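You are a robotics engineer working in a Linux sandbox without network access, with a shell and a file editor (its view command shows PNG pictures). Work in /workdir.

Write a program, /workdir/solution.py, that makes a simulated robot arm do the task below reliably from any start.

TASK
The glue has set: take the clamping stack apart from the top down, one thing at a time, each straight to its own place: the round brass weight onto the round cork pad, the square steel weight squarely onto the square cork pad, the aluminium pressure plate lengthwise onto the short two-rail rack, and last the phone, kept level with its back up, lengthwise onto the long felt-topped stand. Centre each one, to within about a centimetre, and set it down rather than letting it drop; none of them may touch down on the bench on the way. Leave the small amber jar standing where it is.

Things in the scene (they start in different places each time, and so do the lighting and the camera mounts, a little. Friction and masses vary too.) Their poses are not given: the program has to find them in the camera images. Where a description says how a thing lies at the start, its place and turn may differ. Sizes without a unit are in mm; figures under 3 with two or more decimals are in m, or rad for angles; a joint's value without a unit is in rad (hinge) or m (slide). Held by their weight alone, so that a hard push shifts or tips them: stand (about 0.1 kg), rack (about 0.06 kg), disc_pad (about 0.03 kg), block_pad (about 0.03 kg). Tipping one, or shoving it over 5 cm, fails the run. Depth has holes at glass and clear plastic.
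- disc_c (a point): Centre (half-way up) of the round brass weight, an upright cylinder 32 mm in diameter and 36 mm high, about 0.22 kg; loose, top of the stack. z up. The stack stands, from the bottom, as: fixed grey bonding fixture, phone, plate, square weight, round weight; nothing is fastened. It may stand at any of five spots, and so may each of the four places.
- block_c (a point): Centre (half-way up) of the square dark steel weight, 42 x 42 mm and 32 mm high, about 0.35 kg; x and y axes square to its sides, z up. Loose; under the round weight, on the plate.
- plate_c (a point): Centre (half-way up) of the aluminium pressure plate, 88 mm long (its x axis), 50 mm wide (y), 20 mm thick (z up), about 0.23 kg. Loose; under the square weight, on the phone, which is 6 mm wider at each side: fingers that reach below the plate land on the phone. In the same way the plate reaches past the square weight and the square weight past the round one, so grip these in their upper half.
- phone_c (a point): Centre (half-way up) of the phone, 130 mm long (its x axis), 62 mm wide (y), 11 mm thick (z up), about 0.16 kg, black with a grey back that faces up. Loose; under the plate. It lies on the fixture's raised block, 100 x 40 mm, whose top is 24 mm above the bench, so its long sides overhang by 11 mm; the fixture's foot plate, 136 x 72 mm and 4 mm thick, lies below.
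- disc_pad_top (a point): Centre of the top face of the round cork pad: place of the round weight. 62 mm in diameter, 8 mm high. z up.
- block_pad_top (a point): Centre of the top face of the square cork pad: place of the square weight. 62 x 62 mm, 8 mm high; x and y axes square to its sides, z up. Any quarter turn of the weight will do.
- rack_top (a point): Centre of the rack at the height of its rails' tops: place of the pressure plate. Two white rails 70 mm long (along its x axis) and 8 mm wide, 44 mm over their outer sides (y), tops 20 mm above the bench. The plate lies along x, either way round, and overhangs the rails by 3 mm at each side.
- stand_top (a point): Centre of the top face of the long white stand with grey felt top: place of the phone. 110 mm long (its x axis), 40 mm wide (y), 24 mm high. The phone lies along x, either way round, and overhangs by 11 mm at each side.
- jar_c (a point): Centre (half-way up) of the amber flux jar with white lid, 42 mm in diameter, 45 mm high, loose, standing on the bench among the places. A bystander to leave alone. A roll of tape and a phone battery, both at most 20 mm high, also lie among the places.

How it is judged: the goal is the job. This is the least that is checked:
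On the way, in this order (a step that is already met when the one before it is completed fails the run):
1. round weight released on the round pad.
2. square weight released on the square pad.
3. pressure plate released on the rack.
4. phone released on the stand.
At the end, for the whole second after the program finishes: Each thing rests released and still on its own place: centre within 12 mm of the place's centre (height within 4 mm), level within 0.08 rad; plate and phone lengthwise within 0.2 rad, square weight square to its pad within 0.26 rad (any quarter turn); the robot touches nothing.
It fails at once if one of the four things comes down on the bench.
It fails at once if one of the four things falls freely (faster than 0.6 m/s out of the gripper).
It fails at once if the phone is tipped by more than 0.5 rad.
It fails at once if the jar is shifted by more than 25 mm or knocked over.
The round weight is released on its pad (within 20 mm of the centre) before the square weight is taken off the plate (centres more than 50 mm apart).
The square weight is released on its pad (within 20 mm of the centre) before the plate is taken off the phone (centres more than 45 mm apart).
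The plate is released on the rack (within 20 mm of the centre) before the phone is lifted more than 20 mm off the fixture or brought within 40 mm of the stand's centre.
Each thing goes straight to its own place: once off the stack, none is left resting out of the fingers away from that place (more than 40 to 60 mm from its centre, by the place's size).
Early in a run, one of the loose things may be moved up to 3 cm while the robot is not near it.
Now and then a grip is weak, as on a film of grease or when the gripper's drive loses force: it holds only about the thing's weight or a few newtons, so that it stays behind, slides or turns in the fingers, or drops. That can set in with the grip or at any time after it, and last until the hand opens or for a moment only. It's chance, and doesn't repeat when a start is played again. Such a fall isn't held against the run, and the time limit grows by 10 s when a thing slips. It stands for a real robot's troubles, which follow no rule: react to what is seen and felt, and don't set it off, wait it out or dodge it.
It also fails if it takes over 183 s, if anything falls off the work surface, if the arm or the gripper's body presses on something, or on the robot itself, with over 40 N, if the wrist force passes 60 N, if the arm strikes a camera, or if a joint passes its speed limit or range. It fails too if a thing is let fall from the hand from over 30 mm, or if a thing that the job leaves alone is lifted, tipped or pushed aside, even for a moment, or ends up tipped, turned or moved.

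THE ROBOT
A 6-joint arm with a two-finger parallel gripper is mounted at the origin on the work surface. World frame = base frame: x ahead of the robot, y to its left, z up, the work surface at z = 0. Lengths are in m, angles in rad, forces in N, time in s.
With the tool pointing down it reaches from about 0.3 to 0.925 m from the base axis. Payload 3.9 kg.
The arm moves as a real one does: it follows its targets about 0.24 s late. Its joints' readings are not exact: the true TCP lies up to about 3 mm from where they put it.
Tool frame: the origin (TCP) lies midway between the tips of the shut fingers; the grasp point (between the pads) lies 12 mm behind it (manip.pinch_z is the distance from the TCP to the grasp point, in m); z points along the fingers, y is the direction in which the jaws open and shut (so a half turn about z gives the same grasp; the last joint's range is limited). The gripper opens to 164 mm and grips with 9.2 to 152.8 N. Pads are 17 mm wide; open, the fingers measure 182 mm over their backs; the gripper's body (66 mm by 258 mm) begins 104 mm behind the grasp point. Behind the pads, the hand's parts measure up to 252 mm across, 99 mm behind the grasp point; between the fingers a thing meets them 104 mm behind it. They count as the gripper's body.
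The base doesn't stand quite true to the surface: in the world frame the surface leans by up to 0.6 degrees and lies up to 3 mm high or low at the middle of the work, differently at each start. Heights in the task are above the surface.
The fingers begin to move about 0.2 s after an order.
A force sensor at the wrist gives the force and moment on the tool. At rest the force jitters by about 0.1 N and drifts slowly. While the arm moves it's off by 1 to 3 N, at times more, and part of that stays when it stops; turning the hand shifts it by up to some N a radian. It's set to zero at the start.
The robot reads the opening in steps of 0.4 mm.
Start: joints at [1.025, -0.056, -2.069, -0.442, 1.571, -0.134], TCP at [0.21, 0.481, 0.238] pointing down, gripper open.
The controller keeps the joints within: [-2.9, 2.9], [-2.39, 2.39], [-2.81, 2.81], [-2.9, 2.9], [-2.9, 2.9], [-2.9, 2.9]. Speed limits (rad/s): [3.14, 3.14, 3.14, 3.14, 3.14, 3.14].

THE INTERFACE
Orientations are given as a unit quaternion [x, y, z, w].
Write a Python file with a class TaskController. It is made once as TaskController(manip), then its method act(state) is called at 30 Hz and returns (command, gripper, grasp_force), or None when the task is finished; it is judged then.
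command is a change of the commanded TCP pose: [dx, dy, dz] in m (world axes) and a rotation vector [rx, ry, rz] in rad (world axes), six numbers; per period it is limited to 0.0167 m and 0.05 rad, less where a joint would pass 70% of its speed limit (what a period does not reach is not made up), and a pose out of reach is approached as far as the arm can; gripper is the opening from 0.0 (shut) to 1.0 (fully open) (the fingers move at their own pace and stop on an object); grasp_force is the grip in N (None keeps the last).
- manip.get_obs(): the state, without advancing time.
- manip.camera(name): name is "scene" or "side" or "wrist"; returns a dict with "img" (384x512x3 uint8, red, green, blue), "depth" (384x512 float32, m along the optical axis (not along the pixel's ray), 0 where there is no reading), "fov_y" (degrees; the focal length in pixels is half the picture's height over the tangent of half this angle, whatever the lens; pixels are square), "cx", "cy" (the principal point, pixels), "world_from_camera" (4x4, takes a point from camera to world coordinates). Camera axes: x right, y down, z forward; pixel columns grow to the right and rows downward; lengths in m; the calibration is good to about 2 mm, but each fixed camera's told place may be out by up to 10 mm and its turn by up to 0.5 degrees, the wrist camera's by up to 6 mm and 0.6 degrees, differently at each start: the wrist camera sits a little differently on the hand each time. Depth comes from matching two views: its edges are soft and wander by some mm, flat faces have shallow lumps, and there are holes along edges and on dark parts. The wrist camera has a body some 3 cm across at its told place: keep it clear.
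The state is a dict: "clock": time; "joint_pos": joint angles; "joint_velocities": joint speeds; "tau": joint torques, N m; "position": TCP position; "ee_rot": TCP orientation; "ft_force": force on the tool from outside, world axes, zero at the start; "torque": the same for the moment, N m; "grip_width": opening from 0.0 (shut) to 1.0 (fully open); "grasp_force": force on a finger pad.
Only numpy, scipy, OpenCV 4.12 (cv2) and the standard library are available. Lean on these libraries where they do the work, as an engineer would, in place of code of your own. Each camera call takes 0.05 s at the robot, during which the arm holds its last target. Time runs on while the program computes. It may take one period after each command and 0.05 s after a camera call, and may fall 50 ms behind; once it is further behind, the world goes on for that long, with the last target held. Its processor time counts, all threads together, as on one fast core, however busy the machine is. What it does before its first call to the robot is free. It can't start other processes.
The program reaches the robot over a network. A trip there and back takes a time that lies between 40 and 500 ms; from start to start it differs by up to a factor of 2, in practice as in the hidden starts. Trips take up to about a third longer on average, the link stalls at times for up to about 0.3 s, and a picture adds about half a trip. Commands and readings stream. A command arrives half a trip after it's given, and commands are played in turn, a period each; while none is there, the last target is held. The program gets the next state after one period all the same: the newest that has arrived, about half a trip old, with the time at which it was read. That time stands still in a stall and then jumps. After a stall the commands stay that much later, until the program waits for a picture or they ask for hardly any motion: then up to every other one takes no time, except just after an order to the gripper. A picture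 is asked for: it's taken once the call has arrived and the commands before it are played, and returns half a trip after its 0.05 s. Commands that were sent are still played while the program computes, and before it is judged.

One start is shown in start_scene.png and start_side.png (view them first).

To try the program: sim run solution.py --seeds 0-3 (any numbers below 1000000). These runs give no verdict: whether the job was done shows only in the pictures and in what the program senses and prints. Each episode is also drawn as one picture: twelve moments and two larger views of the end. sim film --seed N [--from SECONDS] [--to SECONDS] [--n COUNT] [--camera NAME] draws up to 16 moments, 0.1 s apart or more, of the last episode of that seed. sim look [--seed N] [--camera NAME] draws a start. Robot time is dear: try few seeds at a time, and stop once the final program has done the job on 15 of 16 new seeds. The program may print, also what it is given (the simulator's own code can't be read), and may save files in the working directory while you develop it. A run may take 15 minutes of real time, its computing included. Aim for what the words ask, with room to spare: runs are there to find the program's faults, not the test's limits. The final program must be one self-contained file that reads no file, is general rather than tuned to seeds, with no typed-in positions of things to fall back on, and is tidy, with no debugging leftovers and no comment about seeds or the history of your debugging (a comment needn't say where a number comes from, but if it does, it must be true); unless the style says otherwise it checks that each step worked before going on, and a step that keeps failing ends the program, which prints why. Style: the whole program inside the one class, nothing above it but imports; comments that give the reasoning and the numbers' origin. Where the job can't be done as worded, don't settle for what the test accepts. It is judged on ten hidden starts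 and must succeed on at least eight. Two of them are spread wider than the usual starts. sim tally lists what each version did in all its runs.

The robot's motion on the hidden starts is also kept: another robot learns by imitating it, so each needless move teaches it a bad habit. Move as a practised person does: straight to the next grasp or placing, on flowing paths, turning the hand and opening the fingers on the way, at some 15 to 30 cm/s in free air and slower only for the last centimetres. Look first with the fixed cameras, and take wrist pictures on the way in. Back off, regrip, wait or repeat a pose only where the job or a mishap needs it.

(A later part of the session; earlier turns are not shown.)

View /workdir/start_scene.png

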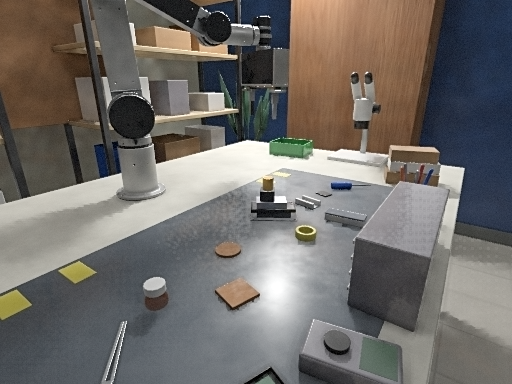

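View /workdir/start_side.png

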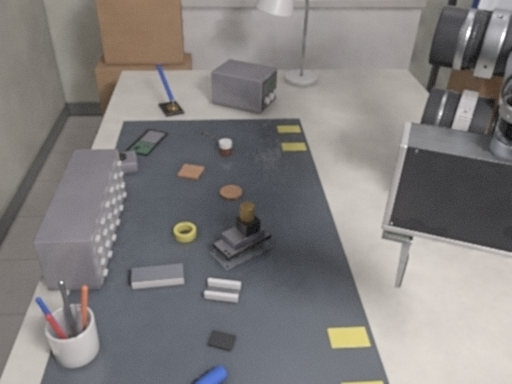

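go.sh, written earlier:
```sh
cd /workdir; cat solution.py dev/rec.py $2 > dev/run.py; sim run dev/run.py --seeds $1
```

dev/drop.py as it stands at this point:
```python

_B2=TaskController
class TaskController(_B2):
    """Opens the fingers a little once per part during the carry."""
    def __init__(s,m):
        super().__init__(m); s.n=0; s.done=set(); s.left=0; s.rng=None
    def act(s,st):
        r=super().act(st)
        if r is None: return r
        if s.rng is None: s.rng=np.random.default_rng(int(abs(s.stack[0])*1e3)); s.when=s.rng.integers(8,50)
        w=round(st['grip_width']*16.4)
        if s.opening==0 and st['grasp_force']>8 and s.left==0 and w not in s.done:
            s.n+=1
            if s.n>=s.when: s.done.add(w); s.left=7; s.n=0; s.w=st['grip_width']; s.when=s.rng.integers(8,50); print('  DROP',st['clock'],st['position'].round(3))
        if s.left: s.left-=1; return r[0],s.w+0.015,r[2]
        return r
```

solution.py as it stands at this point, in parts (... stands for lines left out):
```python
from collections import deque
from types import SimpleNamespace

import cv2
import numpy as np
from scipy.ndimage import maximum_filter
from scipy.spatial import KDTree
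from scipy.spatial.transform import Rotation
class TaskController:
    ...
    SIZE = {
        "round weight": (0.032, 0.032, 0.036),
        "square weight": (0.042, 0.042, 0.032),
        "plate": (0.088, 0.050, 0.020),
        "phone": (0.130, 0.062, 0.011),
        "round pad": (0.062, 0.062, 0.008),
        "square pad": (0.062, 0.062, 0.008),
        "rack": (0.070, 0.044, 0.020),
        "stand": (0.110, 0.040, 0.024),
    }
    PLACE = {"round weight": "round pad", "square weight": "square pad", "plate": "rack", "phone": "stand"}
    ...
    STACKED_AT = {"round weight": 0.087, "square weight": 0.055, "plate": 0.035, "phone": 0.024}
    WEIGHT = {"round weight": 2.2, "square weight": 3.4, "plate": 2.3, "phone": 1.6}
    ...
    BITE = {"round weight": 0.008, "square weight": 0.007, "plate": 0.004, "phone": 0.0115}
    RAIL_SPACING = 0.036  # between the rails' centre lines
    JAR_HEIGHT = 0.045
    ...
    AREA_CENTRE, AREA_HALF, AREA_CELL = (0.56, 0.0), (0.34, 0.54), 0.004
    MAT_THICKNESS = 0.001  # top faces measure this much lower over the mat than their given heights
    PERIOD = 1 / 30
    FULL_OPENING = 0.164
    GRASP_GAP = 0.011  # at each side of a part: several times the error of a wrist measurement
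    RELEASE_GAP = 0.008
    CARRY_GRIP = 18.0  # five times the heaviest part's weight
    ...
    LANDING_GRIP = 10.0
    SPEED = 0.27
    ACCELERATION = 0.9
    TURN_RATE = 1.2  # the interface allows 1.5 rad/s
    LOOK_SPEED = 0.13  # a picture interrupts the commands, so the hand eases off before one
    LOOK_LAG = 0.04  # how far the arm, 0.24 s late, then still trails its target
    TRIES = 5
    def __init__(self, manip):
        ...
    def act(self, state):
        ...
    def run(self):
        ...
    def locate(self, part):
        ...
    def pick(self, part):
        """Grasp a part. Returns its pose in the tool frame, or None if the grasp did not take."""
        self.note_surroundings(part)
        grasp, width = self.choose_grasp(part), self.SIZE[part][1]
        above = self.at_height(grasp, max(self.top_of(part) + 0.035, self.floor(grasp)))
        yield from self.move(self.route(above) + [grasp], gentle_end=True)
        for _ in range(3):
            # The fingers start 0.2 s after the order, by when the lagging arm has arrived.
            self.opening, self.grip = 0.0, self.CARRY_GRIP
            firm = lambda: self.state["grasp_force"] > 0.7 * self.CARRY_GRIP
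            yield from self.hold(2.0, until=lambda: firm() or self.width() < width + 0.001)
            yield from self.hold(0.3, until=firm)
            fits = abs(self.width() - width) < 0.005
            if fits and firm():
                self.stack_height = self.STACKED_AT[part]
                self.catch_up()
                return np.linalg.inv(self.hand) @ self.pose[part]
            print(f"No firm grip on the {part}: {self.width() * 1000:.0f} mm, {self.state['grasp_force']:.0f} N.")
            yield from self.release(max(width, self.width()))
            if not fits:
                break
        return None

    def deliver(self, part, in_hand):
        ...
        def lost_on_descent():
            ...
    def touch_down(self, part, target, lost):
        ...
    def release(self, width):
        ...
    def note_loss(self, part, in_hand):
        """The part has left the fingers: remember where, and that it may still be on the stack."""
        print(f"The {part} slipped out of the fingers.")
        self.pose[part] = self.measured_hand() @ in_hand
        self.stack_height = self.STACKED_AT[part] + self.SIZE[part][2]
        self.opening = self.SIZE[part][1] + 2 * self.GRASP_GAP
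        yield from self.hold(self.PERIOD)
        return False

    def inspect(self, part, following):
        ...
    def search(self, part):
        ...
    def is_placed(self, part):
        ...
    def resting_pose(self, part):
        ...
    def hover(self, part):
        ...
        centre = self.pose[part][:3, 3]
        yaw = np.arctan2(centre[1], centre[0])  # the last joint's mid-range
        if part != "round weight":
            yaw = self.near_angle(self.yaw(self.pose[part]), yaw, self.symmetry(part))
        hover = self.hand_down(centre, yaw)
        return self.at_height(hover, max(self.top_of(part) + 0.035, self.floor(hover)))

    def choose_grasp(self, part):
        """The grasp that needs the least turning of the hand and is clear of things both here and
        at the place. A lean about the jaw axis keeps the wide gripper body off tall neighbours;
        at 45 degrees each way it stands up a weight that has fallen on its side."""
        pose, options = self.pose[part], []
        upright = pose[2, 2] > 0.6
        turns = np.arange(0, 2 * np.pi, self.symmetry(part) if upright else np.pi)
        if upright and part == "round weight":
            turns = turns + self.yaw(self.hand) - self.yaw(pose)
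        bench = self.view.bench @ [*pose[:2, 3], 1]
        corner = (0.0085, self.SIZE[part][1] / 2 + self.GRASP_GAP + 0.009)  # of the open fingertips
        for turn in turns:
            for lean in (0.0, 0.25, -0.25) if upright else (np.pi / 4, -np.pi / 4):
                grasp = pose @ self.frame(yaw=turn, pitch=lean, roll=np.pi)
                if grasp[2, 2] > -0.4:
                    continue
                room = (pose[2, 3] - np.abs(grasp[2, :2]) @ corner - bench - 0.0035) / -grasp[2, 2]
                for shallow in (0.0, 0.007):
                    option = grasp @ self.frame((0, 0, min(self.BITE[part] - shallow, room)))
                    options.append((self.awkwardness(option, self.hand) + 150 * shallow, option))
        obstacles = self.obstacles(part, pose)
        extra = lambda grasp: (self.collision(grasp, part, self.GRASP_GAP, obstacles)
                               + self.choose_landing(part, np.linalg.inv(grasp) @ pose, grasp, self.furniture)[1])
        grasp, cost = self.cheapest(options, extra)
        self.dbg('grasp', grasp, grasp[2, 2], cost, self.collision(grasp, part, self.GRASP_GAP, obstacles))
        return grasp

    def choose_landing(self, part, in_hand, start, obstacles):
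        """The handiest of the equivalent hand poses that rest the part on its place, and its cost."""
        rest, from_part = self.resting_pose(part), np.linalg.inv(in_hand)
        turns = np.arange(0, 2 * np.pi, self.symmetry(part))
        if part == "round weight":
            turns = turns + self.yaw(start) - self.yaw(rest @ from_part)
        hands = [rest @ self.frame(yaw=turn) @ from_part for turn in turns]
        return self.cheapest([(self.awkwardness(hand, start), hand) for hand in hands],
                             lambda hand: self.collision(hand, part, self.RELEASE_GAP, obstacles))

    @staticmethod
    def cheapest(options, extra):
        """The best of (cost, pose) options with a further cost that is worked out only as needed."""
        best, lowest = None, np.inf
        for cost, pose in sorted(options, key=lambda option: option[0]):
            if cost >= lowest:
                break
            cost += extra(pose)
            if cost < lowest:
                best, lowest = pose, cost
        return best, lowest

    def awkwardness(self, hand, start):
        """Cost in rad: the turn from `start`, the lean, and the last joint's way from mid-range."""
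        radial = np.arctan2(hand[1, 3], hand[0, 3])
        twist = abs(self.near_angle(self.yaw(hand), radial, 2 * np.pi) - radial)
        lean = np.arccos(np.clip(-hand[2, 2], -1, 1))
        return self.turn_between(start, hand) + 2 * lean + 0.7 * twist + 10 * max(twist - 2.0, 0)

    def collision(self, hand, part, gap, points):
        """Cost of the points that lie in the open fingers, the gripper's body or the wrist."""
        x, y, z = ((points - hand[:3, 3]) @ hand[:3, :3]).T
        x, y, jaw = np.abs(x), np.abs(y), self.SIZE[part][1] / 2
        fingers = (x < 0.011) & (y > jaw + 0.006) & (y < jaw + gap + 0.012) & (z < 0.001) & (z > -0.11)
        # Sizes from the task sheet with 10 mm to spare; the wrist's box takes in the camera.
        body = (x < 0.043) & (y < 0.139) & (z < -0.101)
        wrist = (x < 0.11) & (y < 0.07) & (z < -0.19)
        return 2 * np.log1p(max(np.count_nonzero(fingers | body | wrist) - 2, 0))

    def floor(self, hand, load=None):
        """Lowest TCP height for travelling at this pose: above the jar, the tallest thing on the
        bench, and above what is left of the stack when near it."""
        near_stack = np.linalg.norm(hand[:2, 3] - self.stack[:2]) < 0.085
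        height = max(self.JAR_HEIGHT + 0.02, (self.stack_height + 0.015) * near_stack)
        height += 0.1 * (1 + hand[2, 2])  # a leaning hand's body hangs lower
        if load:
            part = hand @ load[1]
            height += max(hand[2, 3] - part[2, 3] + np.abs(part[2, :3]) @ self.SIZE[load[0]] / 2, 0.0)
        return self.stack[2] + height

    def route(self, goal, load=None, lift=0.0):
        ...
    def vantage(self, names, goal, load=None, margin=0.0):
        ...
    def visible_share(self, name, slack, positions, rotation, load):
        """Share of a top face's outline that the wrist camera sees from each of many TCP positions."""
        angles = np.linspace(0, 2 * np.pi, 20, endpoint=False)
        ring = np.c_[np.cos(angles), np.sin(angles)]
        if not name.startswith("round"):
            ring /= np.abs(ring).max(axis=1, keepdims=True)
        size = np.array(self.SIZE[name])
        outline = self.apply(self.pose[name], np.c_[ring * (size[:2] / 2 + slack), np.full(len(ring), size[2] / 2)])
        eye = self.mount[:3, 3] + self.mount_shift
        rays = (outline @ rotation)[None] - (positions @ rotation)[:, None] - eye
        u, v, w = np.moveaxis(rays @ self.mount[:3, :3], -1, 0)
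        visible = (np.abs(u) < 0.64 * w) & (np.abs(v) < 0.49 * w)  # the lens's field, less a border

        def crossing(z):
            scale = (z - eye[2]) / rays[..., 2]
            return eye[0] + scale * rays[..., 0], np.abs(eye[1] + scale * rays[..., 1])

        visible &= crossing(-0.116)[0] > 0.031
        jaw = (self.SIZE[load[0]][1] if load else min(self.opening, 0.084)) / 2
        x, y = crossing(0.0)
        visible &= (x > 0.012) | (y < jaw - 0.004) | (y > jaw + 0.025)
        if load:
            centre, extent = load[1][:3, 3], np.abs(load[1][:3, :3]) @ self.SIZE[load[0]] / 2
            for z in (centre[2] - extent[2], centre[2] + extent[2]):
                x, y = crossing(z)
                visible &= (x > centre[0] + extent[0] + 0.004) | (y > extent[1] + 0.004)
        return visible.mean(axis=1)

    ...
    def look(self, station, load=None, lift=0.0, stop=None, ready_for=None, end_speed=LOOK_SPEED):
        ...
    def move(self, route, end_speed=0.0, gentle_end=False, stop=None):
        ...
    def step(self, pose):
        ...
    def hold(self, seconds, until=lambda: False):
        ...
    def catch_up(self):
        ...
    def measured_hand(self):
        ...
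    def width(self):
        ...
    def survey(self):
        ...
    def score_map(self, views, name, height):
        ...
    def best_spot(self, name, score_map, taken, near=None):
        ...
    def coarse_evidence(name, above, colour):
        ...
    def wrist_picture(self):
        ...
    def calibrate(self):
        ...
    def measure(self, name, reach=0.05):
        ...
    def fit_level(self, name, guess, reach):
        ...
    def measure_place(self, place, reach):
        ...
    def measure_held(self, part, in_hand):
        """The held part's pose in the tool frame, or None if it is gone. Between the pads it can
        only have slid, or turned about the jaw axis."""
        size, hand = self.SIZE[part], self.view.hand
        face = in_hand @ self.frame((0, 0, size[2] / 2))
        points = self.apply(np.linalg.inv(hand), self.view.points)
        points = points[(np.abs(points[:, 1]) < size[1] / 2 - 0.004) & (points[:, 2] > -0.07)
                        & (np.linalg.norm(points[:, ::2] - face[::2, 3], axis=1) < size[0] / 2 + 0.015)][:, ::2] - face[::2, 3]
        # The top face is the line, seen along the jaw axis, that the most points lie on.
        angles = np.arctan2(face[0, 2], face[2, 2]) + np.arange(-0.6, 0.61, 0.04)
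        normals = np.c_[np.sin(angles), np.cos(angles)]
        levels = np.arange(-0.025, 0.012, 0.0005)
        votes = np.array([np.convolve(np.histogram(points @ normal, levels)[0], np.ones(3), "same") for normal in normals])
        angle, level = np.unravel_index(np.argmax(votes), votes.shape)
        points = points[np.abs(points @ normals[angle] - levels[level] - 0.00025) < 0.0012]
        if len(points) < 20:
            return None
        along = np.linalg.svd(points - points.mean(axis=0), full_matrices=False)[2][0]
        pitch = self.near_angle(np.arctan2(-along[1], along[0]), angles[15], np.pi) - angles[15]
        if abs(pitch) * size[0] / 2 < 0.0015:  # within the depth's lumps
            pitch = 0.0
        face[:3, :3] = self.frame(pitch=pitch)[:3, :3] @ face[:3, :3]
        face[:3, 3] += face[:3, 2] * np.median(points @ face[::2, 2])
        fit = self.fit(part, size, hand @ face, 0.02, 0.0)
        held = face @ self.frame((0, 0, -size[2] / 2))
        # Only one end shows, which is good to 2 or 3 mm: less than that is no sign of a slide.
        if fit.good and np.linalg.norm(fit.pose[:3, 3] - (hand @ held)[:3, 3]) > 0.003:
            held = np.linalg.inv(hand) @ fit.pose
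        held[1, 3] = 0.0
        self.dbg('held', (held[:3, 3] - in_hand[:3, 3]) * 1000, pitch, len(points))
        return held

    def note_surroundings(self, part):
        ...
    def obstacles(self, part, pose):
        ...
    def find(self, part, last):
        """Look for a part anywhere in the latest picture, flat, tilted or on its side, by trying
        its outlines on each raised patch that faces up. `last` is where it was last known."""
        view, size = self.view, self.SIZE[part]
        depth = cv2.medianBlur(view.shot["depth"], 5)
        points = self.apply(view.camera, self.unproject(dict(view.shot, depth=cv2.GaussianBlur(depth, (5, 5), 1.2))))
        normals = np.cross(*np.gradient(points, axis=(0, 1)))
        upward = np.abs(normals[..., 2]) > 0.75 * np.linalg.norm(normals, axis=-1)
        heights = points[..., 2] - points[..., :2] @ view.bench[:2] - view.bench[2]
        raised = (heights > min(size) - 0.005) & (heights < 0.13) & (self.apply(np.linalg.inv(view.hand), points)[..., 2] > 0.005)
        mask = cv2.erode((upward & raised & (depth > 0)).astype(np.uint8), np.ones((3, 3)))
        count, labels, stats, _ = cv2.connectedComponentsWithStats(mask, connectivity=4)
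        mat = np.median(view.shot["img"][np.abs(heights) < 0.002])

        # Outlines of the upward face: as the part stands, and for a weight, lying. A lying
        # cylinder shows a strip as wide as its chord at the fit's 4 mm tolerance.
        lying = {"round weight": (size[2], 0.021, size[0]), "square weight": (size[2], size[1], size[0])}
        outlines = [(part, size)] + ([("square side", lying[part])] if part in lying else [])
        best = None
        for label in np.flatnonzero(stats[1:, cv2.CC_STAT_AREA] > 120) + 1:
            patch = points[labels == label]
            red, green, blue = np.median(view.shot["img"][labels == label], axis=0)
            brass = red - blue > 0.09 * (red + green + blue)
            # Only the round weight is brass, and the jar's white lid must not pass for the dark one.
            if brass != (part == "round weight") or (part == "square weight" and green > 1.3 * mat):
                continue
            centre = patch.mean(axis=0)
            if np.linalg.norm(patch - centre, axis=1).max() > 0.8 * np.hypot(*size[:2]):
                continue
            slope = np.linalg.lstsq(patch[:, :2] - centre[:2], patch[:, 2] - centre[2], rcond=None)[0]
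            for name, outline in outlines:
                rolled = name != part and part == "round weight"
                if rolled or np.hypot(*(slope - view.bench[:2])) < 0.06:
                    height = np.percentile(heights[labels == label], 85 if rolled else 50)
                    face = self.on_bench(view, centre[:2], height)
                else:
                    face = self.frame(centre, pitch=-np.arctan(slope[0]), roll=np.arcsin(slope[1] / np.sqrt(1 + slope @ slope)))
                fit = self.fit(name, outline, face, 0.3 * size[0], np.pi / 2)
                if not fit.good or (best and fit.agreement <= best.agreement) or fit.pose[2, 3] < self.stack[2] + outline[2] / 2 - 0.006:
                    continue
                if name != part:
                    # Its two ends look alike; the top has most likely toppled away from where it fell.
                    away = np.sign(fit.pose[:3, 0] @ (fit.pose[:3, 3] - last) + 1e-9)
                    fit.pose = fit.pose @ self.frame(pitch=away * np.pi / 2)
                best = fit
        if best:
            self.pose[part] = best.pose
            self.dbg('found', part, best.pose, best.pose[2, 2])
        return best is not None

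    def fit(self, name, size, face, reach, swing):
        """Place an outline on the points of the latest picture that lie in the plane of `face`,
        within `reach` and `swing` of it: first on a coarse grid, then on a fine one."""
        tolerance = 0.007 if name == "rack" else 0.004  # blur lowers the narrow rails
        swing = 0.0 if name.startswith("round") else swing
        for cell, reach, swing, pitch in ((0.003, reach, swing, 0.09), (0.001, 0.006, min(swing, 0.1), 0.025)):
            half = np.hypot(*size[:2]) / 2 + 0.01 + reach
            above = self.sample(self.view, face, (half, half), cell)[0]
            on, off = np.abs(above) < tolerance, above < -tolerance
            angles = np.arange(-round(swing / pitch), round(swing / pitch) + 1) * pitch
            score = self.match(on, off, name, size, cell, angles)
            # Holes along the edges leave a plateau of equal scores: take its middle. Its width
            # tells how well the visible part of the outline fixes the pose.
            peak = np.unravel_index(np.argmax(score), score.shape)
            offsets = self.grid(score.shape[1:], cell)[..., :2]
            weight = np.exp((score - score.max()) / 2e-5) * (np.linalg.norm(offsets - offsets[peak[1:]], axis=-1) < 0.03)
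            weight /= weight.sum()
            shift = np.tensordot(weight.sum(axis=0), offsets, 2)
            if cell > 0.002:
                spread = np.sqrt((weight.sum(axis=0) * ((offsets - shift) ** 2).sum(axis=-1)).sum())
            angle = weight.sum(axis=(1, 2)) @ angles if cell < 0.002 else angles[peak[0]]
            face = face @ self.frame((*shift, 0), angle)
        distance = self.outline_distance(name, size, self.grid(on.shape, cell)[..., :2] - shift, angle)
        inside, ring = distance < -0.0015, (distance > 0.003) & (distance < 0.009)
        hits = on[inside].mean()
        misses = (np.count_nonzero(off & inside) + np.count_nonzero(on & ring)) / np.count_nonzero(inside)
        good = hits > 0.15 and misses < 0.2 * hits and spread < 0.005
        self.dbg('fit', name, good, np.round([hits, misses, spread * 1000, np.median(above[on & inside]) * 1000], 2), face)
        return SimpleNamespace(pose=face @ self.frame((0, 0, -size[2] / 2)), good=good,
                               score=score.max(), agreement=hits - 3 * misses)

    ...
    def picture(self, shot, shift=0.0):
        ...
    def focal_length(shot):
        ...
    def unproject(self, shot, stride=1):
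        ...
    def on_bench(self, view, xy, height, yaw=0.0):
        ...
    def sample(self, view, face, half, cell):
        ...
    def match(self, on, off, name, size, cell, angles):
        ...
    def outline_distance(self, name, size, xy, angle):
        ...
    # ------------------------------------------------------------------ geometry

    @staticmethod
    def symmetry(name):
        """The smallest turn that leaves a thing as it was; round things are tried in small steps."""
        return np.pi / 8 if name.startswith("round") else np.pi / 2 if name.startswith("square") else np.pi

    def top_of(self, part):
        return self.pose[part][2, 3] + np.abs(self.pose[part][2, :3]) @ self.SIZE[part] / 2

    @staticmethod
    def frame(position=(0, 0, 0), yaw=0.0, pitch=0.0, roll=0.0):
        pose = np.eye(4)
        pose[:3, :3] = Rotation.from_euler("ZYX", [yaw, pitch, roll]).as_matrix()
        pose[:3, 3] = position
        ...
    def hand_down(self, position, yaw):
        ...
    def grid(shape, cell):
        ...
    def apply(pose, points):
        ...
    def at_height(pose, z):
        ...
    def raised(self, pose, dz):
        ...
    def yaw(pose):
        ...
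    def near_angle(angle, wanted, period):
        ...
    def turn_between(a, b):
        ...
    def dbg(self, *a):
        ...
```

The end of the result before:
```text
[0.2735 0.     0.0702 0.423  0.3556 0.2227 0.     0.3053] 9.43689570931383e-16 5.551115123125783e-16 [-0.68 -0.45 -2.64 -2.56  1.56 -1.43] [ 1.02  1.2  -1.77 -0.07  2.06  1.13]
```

```bash
cd /workdir; python3 - <<'E'
s=open('solution.py').read()
def rep(a,b):
    global s
    assert s.count(a)==1,(s.count(a),a)
    s=s.replace(a,b)
def between(a,b,new):
    global s
    i=s.index(a);j=s.index(b,i);s=s[:i]+new+s[j:]
between("    def choose_grasp","    def choose_landing",'''    def choose_grasp(self, part):
        """The grasp that needs the least turning of the hand and is clear of things both here and
        at the place, as the hand's pose and the part's pose in it. A small lean about the jaw axis
        keeps the wide gripper body off tall neighbours; a large one each way rights a fallen part."""
        size, pose, options = np.array(self.SIZE[part]), self.pose[part], []
        turns = np.arange(0, 2 * np.pi, min(self.symmetry(part), np.pi / 2))
        leans, ends = [0.0, 0.25, -0.25], [(0.0, pose)]
        if pose[2, 2] < 0.9:
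            leans += [sign * lean for lean in np.radians([30, 45, 60]) for sign in (1, -1)]
            ends.append((1.0, pose @ self.frame(pitch=np.pi)))  # a weight or the plate has two like faces
        elif part == "round weight":
            turns = turns + self.yaw(self.hand) - self.yaw(pose)
        bench = self.view.bench @ [*pose[:2, 3], 1]
        for (reluctance, pose), turn, lean in product(ends, turns, leans):
            grasp = pose @ self.frame(yaw=turn, pitch=lean, roll=np.pi)
            if grasp[2, 2] > -0.45 or abs(grasp[2, 1]) > 0.6:
                continue
            width = self.span(part, np.linalg.inv(grasp) @ pose)[1]
            # The lowest corner of the open fingertips stays 3.5 mm above the bench.
            drop = np.abs(grasp[2, :2]) @ (0.0085, width / 2 + self.GRASP_GAP + 0.009)
            room = (pose[2, 3] - drop - bench - 0.0035) / -grasp[2, 2]
            for shallow in (0.0, 0.007):
                option = grasp @ self.frame((0, 0, min(self.BITE[part] - shallow, room)))
                cost = reluctance + 150 * shallow + 100 * (width - size[1]) + 300 * max(-room, 0)
                options.append((cost + self.awkwardness(option, self.hand), (option, np.linalg.inv(option) @ pose)))
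        obstacles = self.obstacles(part, self.pose[part])
        extra = lambda option: (self.collision(option[0], self.span(part, option[1])[1], self.GRASP_GAP, obstacles)
                                + self.choose_landing(part, option[1], option[0], self.furniture)[1])
        best, cost = self.cheapest(options, extra)
        self.dbg('grasp', best[0], best[0][:3, 2], cost, self.collision(best[0], self.span(part, best[1])[1], self.GRASP_GAP, obstacles))
        return best

''')
rep("lambda hand: self.collision(hand, part, self.RELEASE_GAP, obstacles))","lambda hand: self.collision(hand, self.span(part, in_hand)[1], self.RELEASE_GAP, obstacles))")
rep("def collision(self, hand, part, gap, points):","def collision(self, hand, width, gap, points):")
rep("np.abs(y), self.SIZE[part][1] / 2","np.abs(y), width / 2")
rep('''The best of (cost, pose) options''','''The best of (cost, choice) options''')
rep('''        for cost, pose in sorted(options, key=lambda option: option[0]):
            if cost >= lowest:
                break
            cost += extra(pose)
            if cost < lowest:
                best, lowest = pose, cost''','''        for cost, choice in sorted(options, key=lambda option: option[0]):
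            if cost >= lowest:
                break
            cost += extra(choice)
            if cost < lowest:
                best, lowest = choice, cost''')
rep('''        return self.turn_between(start, hand) + 2 * lean + 0.7 * twist + 10 * max(twist - 2.0, 0)
''','''        cost = self.turn_between(start, hand) + 2 * lean + 0.7 * twist + 10 * max(twist - 2.0, 0)
        return cost + (self.strain(hand) if lean > 0.1 else 0.0)

    @staticmethod
    def strain(hand):
        """Cost of a leaning pose that folds the arm into itself, brings it low or overstretches it.
        Lengths fitted to the joint readings: the fourth joint lies 0.305 m up the tool and 0.223 m
        inward of that, in a plane 0.07 m aside of the base axis, and at most 0.779 m from the
        shoulder, which is 0.274 m high."""
        wrist = hand[:3, 3] - 0.305 * hand[:3, 2]
        distance = max(np.hypot(*wrist[:2]), 0.071)
        bearing = np.arctan2(wrist[1], wrist[0]) - np.arcsin(0.07 / distance)
        outward = np.arctan2(hand[:2, 2] @ [np.cos(bearing), np.sin(bearing)], -hand[2, 2])
        radius, height = np.sqrt(distance ** 2 - 0.07 ** 2) - 0.223 * np.cos(outward), wrist[2] - 0.223 * np.sin(outward)
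        return (60 * max(0.2 + 0.13 * max(outward, 0) - radius, 0) + 40 * max(0.17 - height, 0)
                + 150 * max(np.hypot(radius, height - 0.274) - 0.72, 0))
''')
rep('''        grasp, width = self.choose_grasp(part), self.SIZE[part][1]
''','''        grasp, in_hand = self.choose_grasp(part)
        width = self.span(part, in_hand)[1]
        self.opening = width + 2 * self.GRASP_GAP
''')
rep("return np.linalg.inv(self.hand) @ self.pose[part]","return np.linalg.inv(self.hand) @ grasp @ in_hand")
rep('''    def top_of(self, part):
        return self.pose[part][2, 3] + np.abs(self.pose[part][2, :3]) @ self.SIZE[part] / 2
''','''    def span(self, part, pose):
        """A part's extent along the three axes of the frame that `pose` is given in."""
        size = self.SIZE[part]
        if part.startswith("round"):
            return size[0] * np.hypot(pose[:3, 0], pose[:3, 1]) + size[2] * np.abs(pose[:3, 2])
        return np.abs(pose[:3, :3]) @ size

    def top_of(self, part):
        return self.pose[part][2, 3] + self.span(part, self.pose[part])[2] / 2
''')
rep("np.abs(part[2, :3]) @ self.SIZE[load[0]] / 2, 0.0)","self.span(load[0], part)[2] / 2, 0.0)")
rep("(self.SIZE[load[0]][1] if load else min(self.opening, 0.084)) / 2","(self.span(*load)[1] if load else min(self.opening, 0.084)) / 2")
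rep("np.abs(load[1][:3, :3]) @ self.SIZE[load[0]] / 2","self.span(*load) / 2")
rep('''        points = points[(np.abs(points[:, 1]) < size[1] / 2 - 0.004) & (points[:, 2] > -0.07)
                        & (np.linalg.norm(points[:, ::2] - face[::2, 3], axis=1) < size[0] / 2 + 0.015)][:, ::2] - face[::2, 3]
''','''        width = self.span(part, in_hand)[1]
        length = size[0] + size[1] - width
        points = points[(np.abs(points[:, 1]) < width / 2 - 0.004) & (points[:, 2] > -0.07)][:, ::2] - face[::2, 3]
        points = points[np.linalg.norm(points, axis=1) < length / 2 + 0.015]
''')
rep("abs(pitch) * size[0] / 2 < 0.0015","abs(pitch) * length / 2 < 0.0015")
rep("from types import","from itertools import product\nfrom types import")
rep("        self.opening = self.SIZE[part][1] + 2 * self.GRASP_GAP\n        yield from self.hold(self.PERIOD)","        self.opening = self.span(part, in_hand)[1] + 2 * self.GRASP_GAP\n        yield from self.hold(self.PERIOD)")
# finder
rep('''        lying = {"round weight": (size[2], 0.021, size[0]), "square weight": (size[2], size[1], size[0])}
        outlines = [(part, size)] + ([("square side", lying[part])] if part in lying else [])
''','''        side = (size[2], 0.021, size[0]) if part == "round weight" else (size[2], size[0], size[1])
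        outlines = [(part, size)] + [("side", side)] * (part != "phone")
''')
rep("as the part stands, and for a weight, lying.","as the part stands, and on its side.")
rep('''            if np.linalg.norm(patch - centre, axis=1).max() > 0.8 * np.hypot(*size[:2]):
                continue
''','''            if np.linalg.norm(patch - centre, axis=1).max() > 0.8 * np.hypot(*size[:2]) or any(
                    self.is_on_top(centre, other) for other in self.pose if other != part):
                continue
''')
rep("if not fit.good or (best and fit.agreement <= best.agreement) or fit.pose[2, 3] < self.stack[2] + outline[2] / 2 - 0.006:\n                    continue",
"""sunk = self.stack[2] + np.abs(fit.pose[2, :3]) @ outline / 2 - fit.pose[2, 3]
                if not fit.good or fit.agreement <= (best.agreement if best else 0.4) or sunk > 0.006:
                    continue""")
rep('''                    fit.pose = fit.pose @ self.frame(pitch=away * np.pi / 2)
''','''                    fit.pose = fit.pose @ self.frame(pitch=away * np.pi / 2) @ self.frame(yaw=np.pi / 2)
''')
rep('''    def fit(self''','''    def is_on_top(self, point, name):
        """Whether a point lies on the top face of a known thing."""
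        size = np.array(self.SIZE[name])
        offset = self.apply(np.linalg.inv(self.pose[name]), point) - (0, 0, size[2] / 2)
        return (np.abs(offset) < (*(size[:2] / 2 + 0.005), 0.004)).all()

    def fit(self''')
open('solution.py','w').write(s)
E
sed -i 's/s.when=s.rng.integers(8,50)/s.when=s.rng.integers(15,60)/g' dev/drop.py
sh dev/go.sh 6-9 dev/drop.py > dev/out.txt; grep -vE "vantage|^ +0.0 " dev/out.txt | grep -vE "fit (rack|stand|round pad|square pad) True" | cut -c1-150
```

```text
seed 6: ran (76.23 s, 1.47 s of it while the program computed)
  peaks (forces smoothed over 0.04 s; joint_speed as a share of its limit): {'wrist_N': 12.91, 'joint_speed': 0.53}
  printed:
      3.99 fit round weight True [ 0.96  0.04  2.02 -0.78] (array([ 708.1, -105.9,  123.9]), -0.131)
      3.99 fit square weight True [ 0.24  0.03  1.25 -0.31] (array([ 708. , -107.4,   87.9]), -0.036)
      3.99 grasp (array([ 707.8, -105.8,   97.9]), -0.131) [-0.011  0.004 -1.   ] 0.075 0.0
      DROP 6.675 [ 0.669 -0.103  0.126]
    The round weight slipped out of the fingers.
      8.07 fit round weight True [ 0.87  0.14  1.05 -0.31] (array([557.5, -40.6,  33.1]), 0.0)
      8.07 fit side True [ 0.98  0.02  0.88 -0.77] (array([557.4, -40.8,  33.8]), 1.55)
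      8.07 found round weight (array([557.2, -40.7,  17.8]), 3.121) 0.004
    The round weight is not on the round pad yet.
      8.07 grasp (array([557.1, -44.7,  10.8]), -1.585) [-0.02  -0.496 -0.868] 7.73 0.0
      13.24 fit round weight False [0.94 0.49 3.37 2.21] (array([492.1, -51.4, 137.6]), -2.074)
      13.24 held [2.582 0.    1.491] 0.0 40
      16.51 touch -3.469 -4.1 -2.818 [-0.249 -0.869  0.448]
      18.44 fit round weight True [ 0.96  0.04  1.89 -0.43] (array([452.7, -96.5,  47.5]), -2.009)
      19.42 fit square weight True [ 0.93  0.05  1.4  -0.64] (array([ 706.9, -108. ,   87.5]), -0.003)
      19.42 fit plate True [ 0.42  0.01  0.65 -0.36] (array([ 704.2, -106.7,   55.6]), -0.144)
      19.42 grasp (array([ 706.6, -107.9,   64.6]), -0.003) [-0.012  0.004 -1.   ] 0.698 0.0
      DROP 22.05 [ 0.691 -0.09   0.097]
    The square weight slipped out of the fingers.
      23.62 fit square weight True [ 0.98  0.01  0.24 -0.09] (array([605.6,  52.5,  33.8]), -0.163)
      23.62 fit side True [ 0.99  0.06  0.7  -0.03] (array([605.7,  52.8,  33.8]), 1.433)
      23.62 found square weight (array([605.4,  52.6,  17.8]), -0.163) 1.0
      24.5 fit square weight True [ 0.96  0.04  0.61 -0.08] (array([605.8,  52.3,  33.8]), 1.428)
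      24.5 fit side True [1.   0.04 0.6  0.02] (array([605.8,  52.3,  33.8]), 1.436)
      24.5 found square weight (array([605.6,  52.3,  17.8]), 1.428) 1.0
    The square weight is not on the square pad yet.
      24.5 grasp (array([605.5,  52.3,  10.8]), -0.143) [-0.011  0.003 -1.   ] 1.078 0.0
      28.06 fit square weight True [ 0.86  0.03  1.55 -0.07] (array([398.9, 241.2, 121.6]), 1.56)
      28.06 held [-0.     0.     2.289] 0.0 687
      30.26 touch -1.574 -3.3 -3.561 [-1.118 -1.311  1.88 ]
      31.23 fit square weight True [ 0.96  0.04  1.42 -0.4 ] (array([364.7, 324.5,  44.2]), 1.494)
      33.42 fit plate True [ 0.99  0.    2.06 -0.32] (array([ 705.8, -105.2,   55.2]), -0.149)
      33.42 fit phone True [0.25 0.   0.27 0.1 ] (array([ 712.5, -109. ,   35.1]), -0.136)
      33.42 grasp (array([ 705.7, -105.2,   41.2]), -0.149) [-0.011  0.004 -1.   ] 0.61 0.0
      DROP 36.5167 [0.63  0.07  0.075]
      36.59 fit plate True [0.7  0.01 1.25 0.04] (array([610.7, 112.3,  85.8]), 0.333)
      36.59 held [-0.     0.     2.092] 0.0 1435
      37.42 touch 35.364 6.819 0.44 [0.439 0.201 0.644]
    The plate slipped out of the fingers.
      38.16 fit plate True [ 0.91  0.04  0.06 -0.05] (array([584.6, 162.3,  22.1]), 0.577)
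      38.16 fit side False [ 0.97  0.31  2.22 -0.05] (array([577.5, 173.1,  22.2]), -0.99)
      38.16 fit plate False [ 0.25  0.44  3.46 -0.19] (array([533.3, 383.8,  47.7]), -1.425)
      38.16 fit side False [ 0.4   0.44  4.42 -0.1 ] (array([533.1, 381.9,  47.7]), 0.032)
      38.16 found plate (array([584.4, 162.3,  12.1]), 0.577) 1.0
    The plate is not on the rack yet.
      38.16 grasp (array([584.4, 162.3,   8.1]), -0.994) [-0.012  0.001 -1.   ] 7.326 0.0
      DROP 41.8167 [0.576 0.173 0.06 ]
      41.88 fit plate True [0.9  0.01 0.68 0.09] (array([547.5, 209.1, 100.4]), 0.448)
      41.88 held [ 0.    -0.     2.073] 0.0 1871
      42.8 touch 46.258 9.084 0.581 [ 1.201 -1.796 -0.401]
    The plate slipped out of the fingers.
      44.56 fit plate False [ 0.05  0.01  3.23 -0.41] (array([517.2, 467.6,  38.2]), -0.398)
      44.56 fit side False [ 0.14  0.    3.58 -0.59] (array([562.8, 464.2,  24.1]), -0.853)
      44.56 fit plate False [ 0.26  0.64 11.64 -0.13] (array([536.4, 351.7,  47.9]), -0.722)
      44.56 fit side False [ 0.42  0.55 10.81 -0.09] (array([538.5, 349.2,  47.9]), 0.542)
      44.56 fit plate True [ 0.86  0.01  0.09 -0.06] (array([510.9, 254.7,  23.2]), 0.435)
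      44.56 fit side False [ 1.    0.36  1.93 -0.1 ] (array([516.5, 243.5,  23.1]), -1.083)
      44.56 found plate (array([510.8, 254.7,  13.2]), 0.435) 1.0
    The plate is not on the rack yet.
      44.56 grasp (array([510.7, 254.7,   9.2]), 0.435) [-0.012  0.002 -1.   ] 0.32 0.0
      47.3 fit plate True [ 0.7   0.02  0.98 -0.03] (array([510.4, 255.2,  65. ]), 0.472)
      47.3 held [-0.    0.    2.36] 0.0 1441
      49.37 touch -0.371 -2.1 -2.642 [-0.994  0.015  0.842]
      51.26 fit plate True [ 0.98  0.01  1.88 -0.25] (array([590.9, 203.1,  42.1]), 1.062)
      52.45 fit phone True [0.97 0.02 1.5  0.1 ] (array([ 710.5, -108. ,   34.9]), -0.135)
      52.45 grasp (array([ 710.3, -108. ,   17.9]), -0.135) [-0.011  0.003 -1.   ] 0.296 0.0
      DROP 55.1167 [ 0.61  -0.117  0.086]
      55.32 fit phone True [0.59 0.01 0.23 0.04] (array([ 523.4, -123.6,  118.3]), -0.166)
      55.32 held [-2.811 -0.     1.584] 0.0 2529
      56.02 touch 76.774 32.383 0.784 [0.069 2.35  1.279]
    The phone slipped out of the fingers.
      56.88 fit phone False [ 0.24  0.21  3.46 -0.64] (array([ 573.6, -348.3,    7.5]), -0.501)
      56.88 fit phone True [ 0.98  0.02  1.37 -0.06] (array([ 492.2, -151.7,   18.3]), 0.086)
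      56.88 found phone (array([ 492.1, -150.9,   12.9]), 0.086) 0.99
    The phone is not on the stand yet.
      56.88 grasp (array([ 493. , -151.3,   15.9]), 0.122) [-0.269  0.115 -0.956] 3.358 0.0
    No firm grip on the phone: 15 mm, 2 N.
      61.22 fit phone True [ 0.98  0.02  0.23 -0.08] (array([ 490.1, -143.8,   18.6]), 0.169)
      61.22 found phone (array([ 489.9, -143. ,   13.1]), 0.169) 0.988
    The phone is not on the stand yet.
      61.22 grasp (array([ 490. , -143.2,   14.5]), 0.169) [-0.037  0.152 -0.988] 2.117 0.0
    No firm grip on the phone: 15 mm, 3 N.
      65.4 fit phone False [ 0.24  0.15  2.3  -0.41] (array([ 522.4, -378.8,    7.7]), 1.22)
      65.4 fit phone True [ 0.98  0.02  1.49 -0.07] (array([ 487.7, -137.5,   18.9]), 0.243)
      65.4 found phone (array([ 487.4, -136.6,   13.5]), 0.243) 0.986
    The phone is not on the stand yet.
      65.4 grasp (array([ 487.5, -136.9,   15. ]), 0.243) [-0.051  0.157 -0.986] 2.347 0.0
    No firm grip on the phone: 15 mm, 3 N.
      69.78 fit phone False [ 0.24  0.1   2.13 -0.44] (array([ 523.2, -378.3,    7.8]), 1.209)
      69.78 fit phone False [ 0.24  0.1   3.51 -0.38] (array([ 517.9, -376.6,    7.9]), 1.077)
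      69.78 fit phone True [ 0.97  0.03  1.15 -0.07] (array([ 486.1, -132.1,   19.2]), 0.303)
      69.78 found phone (array([ 485.7, -131.2,   13.8]), 0.303) 0.985
    The phone is not on the stand yet.
      69.78 grasp (array([ 486.9, -131.5,   17.6]), 0.348) [-0.295  0.085 -0.952] 4.127 0.0
    No firm grip on the phone: 15 mm, 1 N.
      74.41 fit phone False [ 0.22  0.08  3.42 -0.43] (array([ 567.5, -361. ,    7.3]), -0.394)
      74.41 fit phone True [ 0.97  0.03  1.52 -0.07] (array([ 485.8, -128.9,   19.3]), 0.397)
      74.41 found phone (array([ 485.4, -128. ,   13.9]), 0.397) 0.984
    The phone is not on the stand yet.
    Giving up: the phone is not on its place after 5 tries
    saved 222151990
seed 7: stopped at 52.55 s: the force at the wrist passed 60 N (52.55 s, 0.82 s of it while the program computed)
  peaks (forces smoothed over 0.04 s; joint_speed as a share of its limit): {'wrist_N': 75.01, 'joint_speed': 0.68}
  printed:
      2.23 fit round weight True [0.96 0.03 1.98 0.02] (array([379.6, 274.5, 125.3]), 0.635)
      2.23 fit square weight True [0.35 0.02 0.61 0.21] (array([379.4, 276.3,  89.3]), 1.17)
      2.23 grasp (array([379.7, 274.5,  99.3]), 0.635) [ 0.003  0.001 -1.   ] 0.632 0.0
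      DROP 5.2667 [0.473 0.135 0.117]
    The round weight slipped out of the fingers.
      7.06 fit round weight True [ 0.87  0.13  1.08 -0.1 ] (array([569.7, -21.8,  30.2]), 0.0)
      7.06 fit side True [ 0.96  0.04  1.01 -0.84] (array([568.8, -22.2,  31.2]), -1.008)
      7.06 found round weight (array([568.7, -22.1,  15.2]), 0.563) -0.005
    The round weight is not on the round pad yet.
      7.06 grasp (array([565. , -16.2,  11.2]), -1.008) [-0.464  0.734 -0.496] 6.957 0.0
      12.28 fit round weight True [0.99 0.06 1.08 0.02] (array([632. , -98.4, 130.5]), 1.285)
      12.28 held [-1.383  0.     2.396] 0.0 374
      14.41 touch -0.471 -2.1 -2.73 [-1.326 -0.475  1.129]
      16.63 fit round weight True [ 0.98  0.02  1.36 -0.24] (array([ 674. , -160.5,   43.1]), 1.343)
      18.24 fit square weight True [0.99 0.01 0.9  0.25] (array([378.3, 272.7,  87.8]), 1.152)
      18.24 fit plate True [0.34 0.   0.52 0.26] (array([378.2, 274.4,  55.8]), -0.287)
      18.24 grasp (array([378.4, 272.7,  64.8]), 1.152) [ 0.004 -0.    -1.   ] 1.633 0.0
      DROP 20.6917 [0.39  0.243 0.097]
    The square weight slipped out of the fingers.
      22.33 fit square weight True [ 0.98  0.02  0.35 -0.15] (array([419. ,  91.2,  32.7]), -0.544)
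      22.33 fit side True [ 0.98  0.08  0.81 -0.04] (array([419.2,  91.7,  32.7]), 0.925)
      22.33 found square weight (array([419. ,  91.2,  16.7]), -0.544) 1.0
    The square weight is not on the square pad yet.
      22.33 grasp (array([419. ,  91.3,   9.7]), -0.544) [-0.003  0.003 -1.   ] 2.23 0.0
      26.02 fit square weight True [ 0.8   0.03  1.62 -0.06] (array([502.8, -87.5,  96.6]), -0.961)
      26.02 held [ 0.   -0.    1.37] 0.0 615
      27.62 touch 0.04 -1.3 -3.524 [-2.528  1.138  2.613]
      29.18 fit square weight True [0.98 0.01 1.47 0.  ] (array([ 538.5, -193. ,   38. ]), -1.069)
      31.12 fit plate True [0.78 0.   0.76 0.13] (array([377.9, 275.2,  56.7]), -0.292)
      31.12 fit phone True [0.2  0.   0.52 0.59] (array([376.6, 274.7,  36.7]), -0.312)
      31.12 grasp (array([377.9, 275.3,  42.7]), -0.292) [-0.001  0.006 -1.   ] 0.944 0.0
    The plate slipped out of the fingers.
      34.52 fit plate True [ 0.98  0.01  1.36 -0.06] (array([377.8, 274.6,  56.8]), -0.289)
      34.52 fit side False [ 0.99  0.36 10.22  0.03] (array([374.4, 263.1,  56.8]), 1.261)
      34.52 found plate (array([377.8, 274.7,  46.8]), -0.289) 1.0
    The plate is not on the rack yet.
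      34.52 grasp (array([377.8, 274.7,  42.8]), -0.289) [ 0.     0.001 -1.   ] 1.839 0.0
      DROP 38.2333 [0.519 0.157 0.076]
      38.3 fit plate True [0.67 0.02 1.18 0.05] (array([563.4, 121.8,  87.4]), -0.232)
      38.3 held [ 0.   -0.    1.12] 0.0 1397
      39.17 touch 38.353 7.118 0.587 [ 1.51  -0.655  2.041]
    The plate slipped out of the fingers.
      40.07 fit plate True [ 0.78  0.01  1.45 -0.02] (array([603.5, 101.3,  20.4]), -0.09)
      40.07 fit side False [ 0.98  0.22  0.92 -0.01] (array([602.9,  88.2,  20.4]), 1.464)
      40.07 found plate (array([603.5, 101.3,  10.4]), -0.09) 1.0
    The plate is not on the rack yet.
      40.07 grasp (array([603.5, 101.3,   6.4]), -0.09) [-0.003  0.004 -1.   ] 0.729 0.0
      42.69 fit plate True [ 0.67  0.01  0.81 -0.03] (array([607.1, 100.1,  69.5]), -0.146)
      42.69 held [0.    0.    0.801] 0.0 1391
      44.42 touch 0.05 -1.3 -1.943 [-1.134 -0.179  2.234]
      45.58 fit plate True [0.99 0.01 1.2  0.06] (array([651.2,  41.5,  40. ]), -0.158)
      47.28 fit phone True [0.97 0.02 1.31 0.44] (array([377.6, 274.1,  36.7]), -0.316)
      47.28 grasp (array([377.6, 274.2,  19.7]), -0.316) [-0.     0.006 -1.   ] 1.688 0.0
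      DROP 49.5 [0.376 0.274 0.031]
    The phone slipped out of the fingers.
      50.87 fit phone True [ 0.97  0.01  1.17 -0.04] (array([389.8, 203.8,  15. ]), 0.012)
      50.87 fit phone False [ 0.52  0.47  9.38 -0.09] (array([376.1, 273.9,  25.3]), -0.279)
      50.87 found phone (array([389.9, 204.1,   9.5]), 0.012) 0.998
    The phone is not on the stand yet.
      50.87 grasp (array([389.9, 204.2,   8. ]), 0.012) [ 0.011  0.062 -0.998] 10.102 8.553
seed 8: ran (39.5 s, 0.61 s of it while the program computed)
  peaks (forces smoothed over 0.04 s; joint_speed as a share of its limit): {'wrist_N': 21.46, 'joint_speed': 0.41}
  printed:
      4.07 fit round weight True [0.97 0.02 1.8  0.62] (array([649.2, -98.2, 119.8]), -0.184)
      4.07 fit square weight True [0.24 0.01 1.42 0.6 ] (array([648.7, -98.2,  83.8]), 0.307)
      4.07 grasp (array([649. , -98.4,  93.8]), -0.184) [-0.008 -0.007 -1.   ] 0.261 0.0
      6.87 fit round weight True [ 0.92  0.06  0.98 -0.02] (array([559. ,   0.7, 125.1]), -0.184)
      6.87 held [-0.     0.     0.408] 0.0 328
      DROP 7.4 [0.53  0.037 0.087]
      8.01 touch 13.029 -1.3 -0.262 [-5.334  0.839 19.991]
      9.47 fit round weight True [0.93 0.01 1.82 0.25] (array([563.4,  58.6,  40.6]), -0.184)
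      9.47 fit square weight True [0.98 0.01 1.98 0.46] (array([649.1, -96.3,  84.2]), 0.275)
      9.47 fit plate True [0.44 0.   0.87 0.32] (array([654.1, -92.4,  52.2]), 0.414)
      9.47 grasp (array([649. , -96.4,  61.2]), 0.275) [-0.006 -0.008 -1.   ] 0.829 0.0
      DROP 12.4 [ 0.537 -0.111  0.102]
      12.67 fit square weight True [0.93 0.04 1.6  0.02] (array([ 422.6, -125.2,  109.8]), 0.205)
      12.67 held [-0.     0.    16.402] 0.0 663
      13.1 touch 70.769 56.813 -2.213 [-1.185  1.267 -0.558]
    The square weight slipped out of the fingers.
      13.97 fit square weight True [ 0.99  0.01  0.13 -0.12] (array([372.1, -19.4,  30.5]), -0.726)
      13.97 fit side True [ 0.98  0.1   0.79 -0.03] (array([372.4, -19.5,  30.5]), -0.651)
      13.97 found square weight (array([372. , -19.5,  14.5]), -0.726) 1.0
    The square weight is not on the square pad yet.
      13.97 grasp (array([371.9, -19.6,   7.5]), -0.726) [-0.008 -0.006 -1.   ] 2.19 0.0
      17.4 fit square weight True [0.79 0.02 1.62 0.12] (array([387.6, -75.4,  92.2]), 0.019)
      17.4 held [0.    0.    0.653] 0.0 613
      19.36 touch -0.713 -2.1 -2.159 [-1.676  1.891  3.418]
      20.43 fit square weight True [0.99 0.01 1.74 0.16] (array([ 412.5, -159.9,   38.5]), 0.202)
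      21.46 fit plate True [0.99 0.   0.04 0.26] (array([653.9, -93. ,  51.6]), 0.406)
      21.46 fit phone True [0.25 0.01 1.39 0.69] (array([656.2, -92.9,  31.6]), 0.398)
      21.46 grasp (array([653.8, -93.1,  37.6]), 0.406) [-0.005 -0.007 -1.   ] 1.347 0.0
      24.15 fit plate True [0.69 0.01 0.5  0.06] (array([655.9, -29.4,  85.2]), -0.112)
      24.15 held [ 0.    -0.     0.539] 0.0 1355
      DROP 24.9 [0.656 0.03  0.065]
      25.49 touch 2.45 -1.3 -1.279 [-3.062  4.614  7.07 ]
      26.97 fit plate True [0.83 0.01 0.12 0.23] (array([659.6,  57.3,  36.1]), -0.269)
      27.88 fit phone True [0.97 0.02 0.78 0.55] (array([655. , -94. ,  31.7]), 0.407)
      27.88 grasp (array([654.9, -94.1,  14.7]), 0.407) [-0.006 -0.008 -1.   ] 1.55 0.0
      DROP 30.8667 [0.508 0.008 0.076]
    The phone slipped out of the fingers.
      32.48 fit phone True [ 0.99  0.    0.02 -0.03] (array([420.1,  70.2,  10.4]), -0.114)
      32.48 found phone (array([420. ,  70.1,   4.9]), -0.114) 1.0
    The phone is not on the stand yet.
      32.48 grasp (array([420. ,  70.1,   2.9]), -0.114) [-0.006 -0.008 -1.   ] 1.072 0.0
      35.37 fit phone True [0.63 0.01 0.72 0.03] (array([380.4, 114.4,  79.8]), -0.13)
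      35.37 held [-0.     0.     1.624] 0.0 2359
      36.83 touch 0.9 -1.3 -0.786 [-2.848  0.431  9.901]
      37.83 fit phone True [0.96 0.03 0.92 0.53] (array([363.6, 225.2,  33.5]), -0.13)
    All four parts are on their places.
    saved 222151918
seed 9: ran (58.63 s, 0.91 s of it while the program computed)
  peaks (forces smoothed over 0.04 s; joint_speed as a share of its limit): {'wrist_N': 19.8, 'joint_speed': 0.37}
  printed:
      3.05 fit round weight True [ 0.95  0.03  1.37 -0.35] (array([556.8, 241.6, 120.8]), 0.423)
      3.05 fit square weight True [ 0.36  0.02  0.73 -0.06] (array([557.5, 243.5,  84.8]), 0.552)
      3.05 grasp (array([556.8, 241.5,  94.8]), 0.423) [-0.    -0.005 -1.   ] 0.125 0.0
      5.76 fit round weight True [ 0.9   0.07  1.13 -0.03] (array([609.4, 225.2, 139.1]), 0.423)
      5.76 held [-0.   -0.    2.66] 0.0 324
      DROP 7.0083 [0.681 0.192 0.044]
      7.33 touch 5.039 -1.3 -1.831 [-6.013 -1.269 17.159]
      8.28 fit round weight True [ 0.93  0.06  2.03 -0.33] (array([683.7, 192.5,  39.7]), 0.423)
      8.96 fit square weight True [ 0.55  0.01  1.37 -0.25] (array([557.4, 242.7,  83.3]), 0.576)
      8.96 fit plate True [0.36 0.   1.15 0.01] (array([559.4, 243.4,  51.3]), 0.471)
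      8.96 grasp (array([557.3, 242.6,  60.3]), 0.576) [-0.002 -0.004 -1.   ] 0.791 0.0
    The square weight slipped out of the fingers.
      12.22 fit square weight True [ 0.98  0.02  0.26 -0.1 ] (array([559.2, 236.8,  83.6]), 0.555)
      12.22 fit side True [0.99 0.07 0.72 0.  ] (array([559.5, 236.5,  83.6]), -0.922)
      12.22 found square weight (array([559.2, 236.7,  67.6]), 0.555) 1.0
    The square weight is not on the square pad yet.
      12.22 grasp (array([559.2, 236.7,  60.6]), 0.555) [-0.001 -0.005 -1.   ] 0.896 0.0
      DROP 14.7167 [0.558 0.237 0.062]
    The square weight slipped out of the fingers.
      16.32 fit square weight True [ 0.97  0.03  0.59 -0.07] (array([631.6, 158. ,  28.5]), 0.656)
      16.32 fit side True [0.98 0.07 0.73 0.  ] (array([631.5, 157.6,  28.5]), 0.756)
      16.32 found square weight (array([631.6, 157.9,  12.5]), 0.656) 1.0
    The square weight is not on the square pad yet.
      16.32 grasp (array([631.6, 157.8,   5.5]), 0.656) [-0.002 -0.006 -1.   ] 1.477 0.0
      19.94 fit square weight True [0.82 0.02 1.42 0.06] (array([638.3, -11.8,  91.6]), 0.261)
      19.94 held [-0.     0.     2.178] 0.0 632
      22.25 touch -0.826 -3.0 -3.957 [-2.276  0.469  0.957]
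      23.56 fit square weight True [ 0.8   0.01  1.26 -0.12] (array([653.2, -98.6,  36.9]), 0.301)
      24.82 fit plate True [ 1.    0.    1.48 -0.15] (array([559.9, 241.8,  51.2]), 0.495)
      24.82 fit phone True [0.24 0.01 0.28 0.48] (array([555.3, 239.6,  31.3]), 0.553)
      24.82 grasp (array([559.9, 241.8,  37.2]), 0.495) [-0.002 -0.004 -1.   ] 1.548 0.0
      DROP 28.0833 [0.519 0.148 0.073]
      28.38 fit plate False [ 0.29  0.56  1.38 -0.67] (array([485.6,  70.5,  48.9]), -0.477)
      28.38 held [-10.745   0.     32.474] -0.248 108
      28.87 touch 8.698 14.652 -3.031 [-1.582 -1.855 -0.902]
    The plate slipped out of the fingers.
      29.82 fit plate True [ 0.98  0.01  0.39 -0.05] (array([487.2,  75.4,  18.8]), -0.495)
      29.82 fit side False [1.   0.36 6.03 0.02] (array([481.2,  64.8,  18.8]), 1.08)
      29.82 found plate (array([487.2,  75.3,   8.8]), -0.495) 1.0
    The plate is not on the rack yet.
      29.82 grasp (array([487.2,  75.3,   4.8]), -0.495) [-0.001 -0.007 -1.   ] 1.369 0.0
      32.98 fit plate True [ 0.7   0.01  0.97 -0.03] (array([481.2,  56.8,  70.9]), -0.483)
      32.98 held [-0.    -0.     2.389] 0.0 1383
      35.24 touch -0.843 -2.9 -1.621 [-1.687 -0.02   2.437]
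      37.12 fit plate True [ 0.99  0.01  0.85 -0.04] (array([453.8, -38.2,  39.2]), -0.486)
      38.68 fit phone True [0.98 0.02 0.05 0.25] (array([557. , 241.4,  31.8]), 0.548)
      38.68 grasp (array([557. , 241.3,  14.8]), 0.548) [-0.001 -0.004 -1.   ] 0.812 0.0
      DROP 40.9083 [0.556 0.241 0.017]
    The phone slipped out of the fingers.
      42.5 fit phone False [ 0.51  0.26  2.65 -0.11] (array([572.9, 235.6,  21.3]), 0.496)
      42.5 fit phone True [ 0.98  0.02  0.15 -0.05] (array([546.2, 162.1,  11.2]), 0.474)
      42.5 found phone (array([546.1, 162.4,   5.7]), 0.474) 0.998
    The phone is not on the stand yet.
      42.5 grasp (array([545.9, 162.6,   2.2]), -1.097) [-0.033  0.057 -0.998] 9.891 0.0
      DROP 46.5333 [0.537 0.115 0.063]
      47.07 fit phone False [ 0.18  0.44  0.3  -0.36] (array([514.9, -52.6,  39.5]), 0.401)
      47.07 held [ 7.888  0.    28.503] 0.228 116
      47.47 touch 9.902 11.346 -1.841 [-0.227 -2.431  0.279]
    The phone slipped out of the fingers.
      48.62 fit phone False [ 0.12  0.2   3.94 -0.09] (array([ 572.3, -328.2,   45.5]), -0.921)
      48.62 fit phone False [ 0.22  0.06  2.54 -0.53] (array([671.9,  73.1,   3.1]), 1.245)
      48.62 fit phone True [ 0.99  0.01  0.04 -0.07] (array([542.6,   2. ,  30.6]), 0.29)
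      48.62 found phone (array([5.417e+02, 5.000e-01, 2.540e+01]), 0.29) 0.948
      49.98 fit phone False [ 0.15  0.08  2.23 -0.37] (array([688.1,   4.4,   4.3]), -0.957)
      49.98 fit phone True [ 0.98  0.02  0.28 -0.07] (array([542.8,   3.6,  30.9]), 0.284)
      49.98 fit phone False [ 0.05  0.    1.25 -0.2 ] (array([563.5, 248.5,  20.6]), 0.465)
      49.98 found phone (array([541.9,   2.1,  25.7]), 0.284) 0.947
    The phone is not on the stand yet.
      49.98 grasp (array([540. ,  -1.1,  14.8]), 0.284) [-0.163 -0.276 -0.947] 2.265 0.0
      53.56 fit phone True [ 0.61  0.01  0.23 -0.04] (array([449.9, -94.7,  81.1]), 0.437)
      53.56 held [-0.    -0.     2.426] 0.0 2486
      55.62 touch -0.496 -2.1 -1.925 [-1.047  0.029  1.213]
      56.79 fit phone True [0.97 0.02 0.97 0.27] (array([ 478.7, -184.5,   34.1]), 0.469)
    All four parts are on their places.
    saved 222151981
seed 6 drawn, picture: /workdir/pics/film_34_6.png
seed 7 drawn, picture: /workdir/pics/film_34_7.png
seed 8 drawn, picture: /workdir/pics/film_34_8.png
seed 9 drawn, picture: /workdir/pics/film_34_9.png
4 run
```

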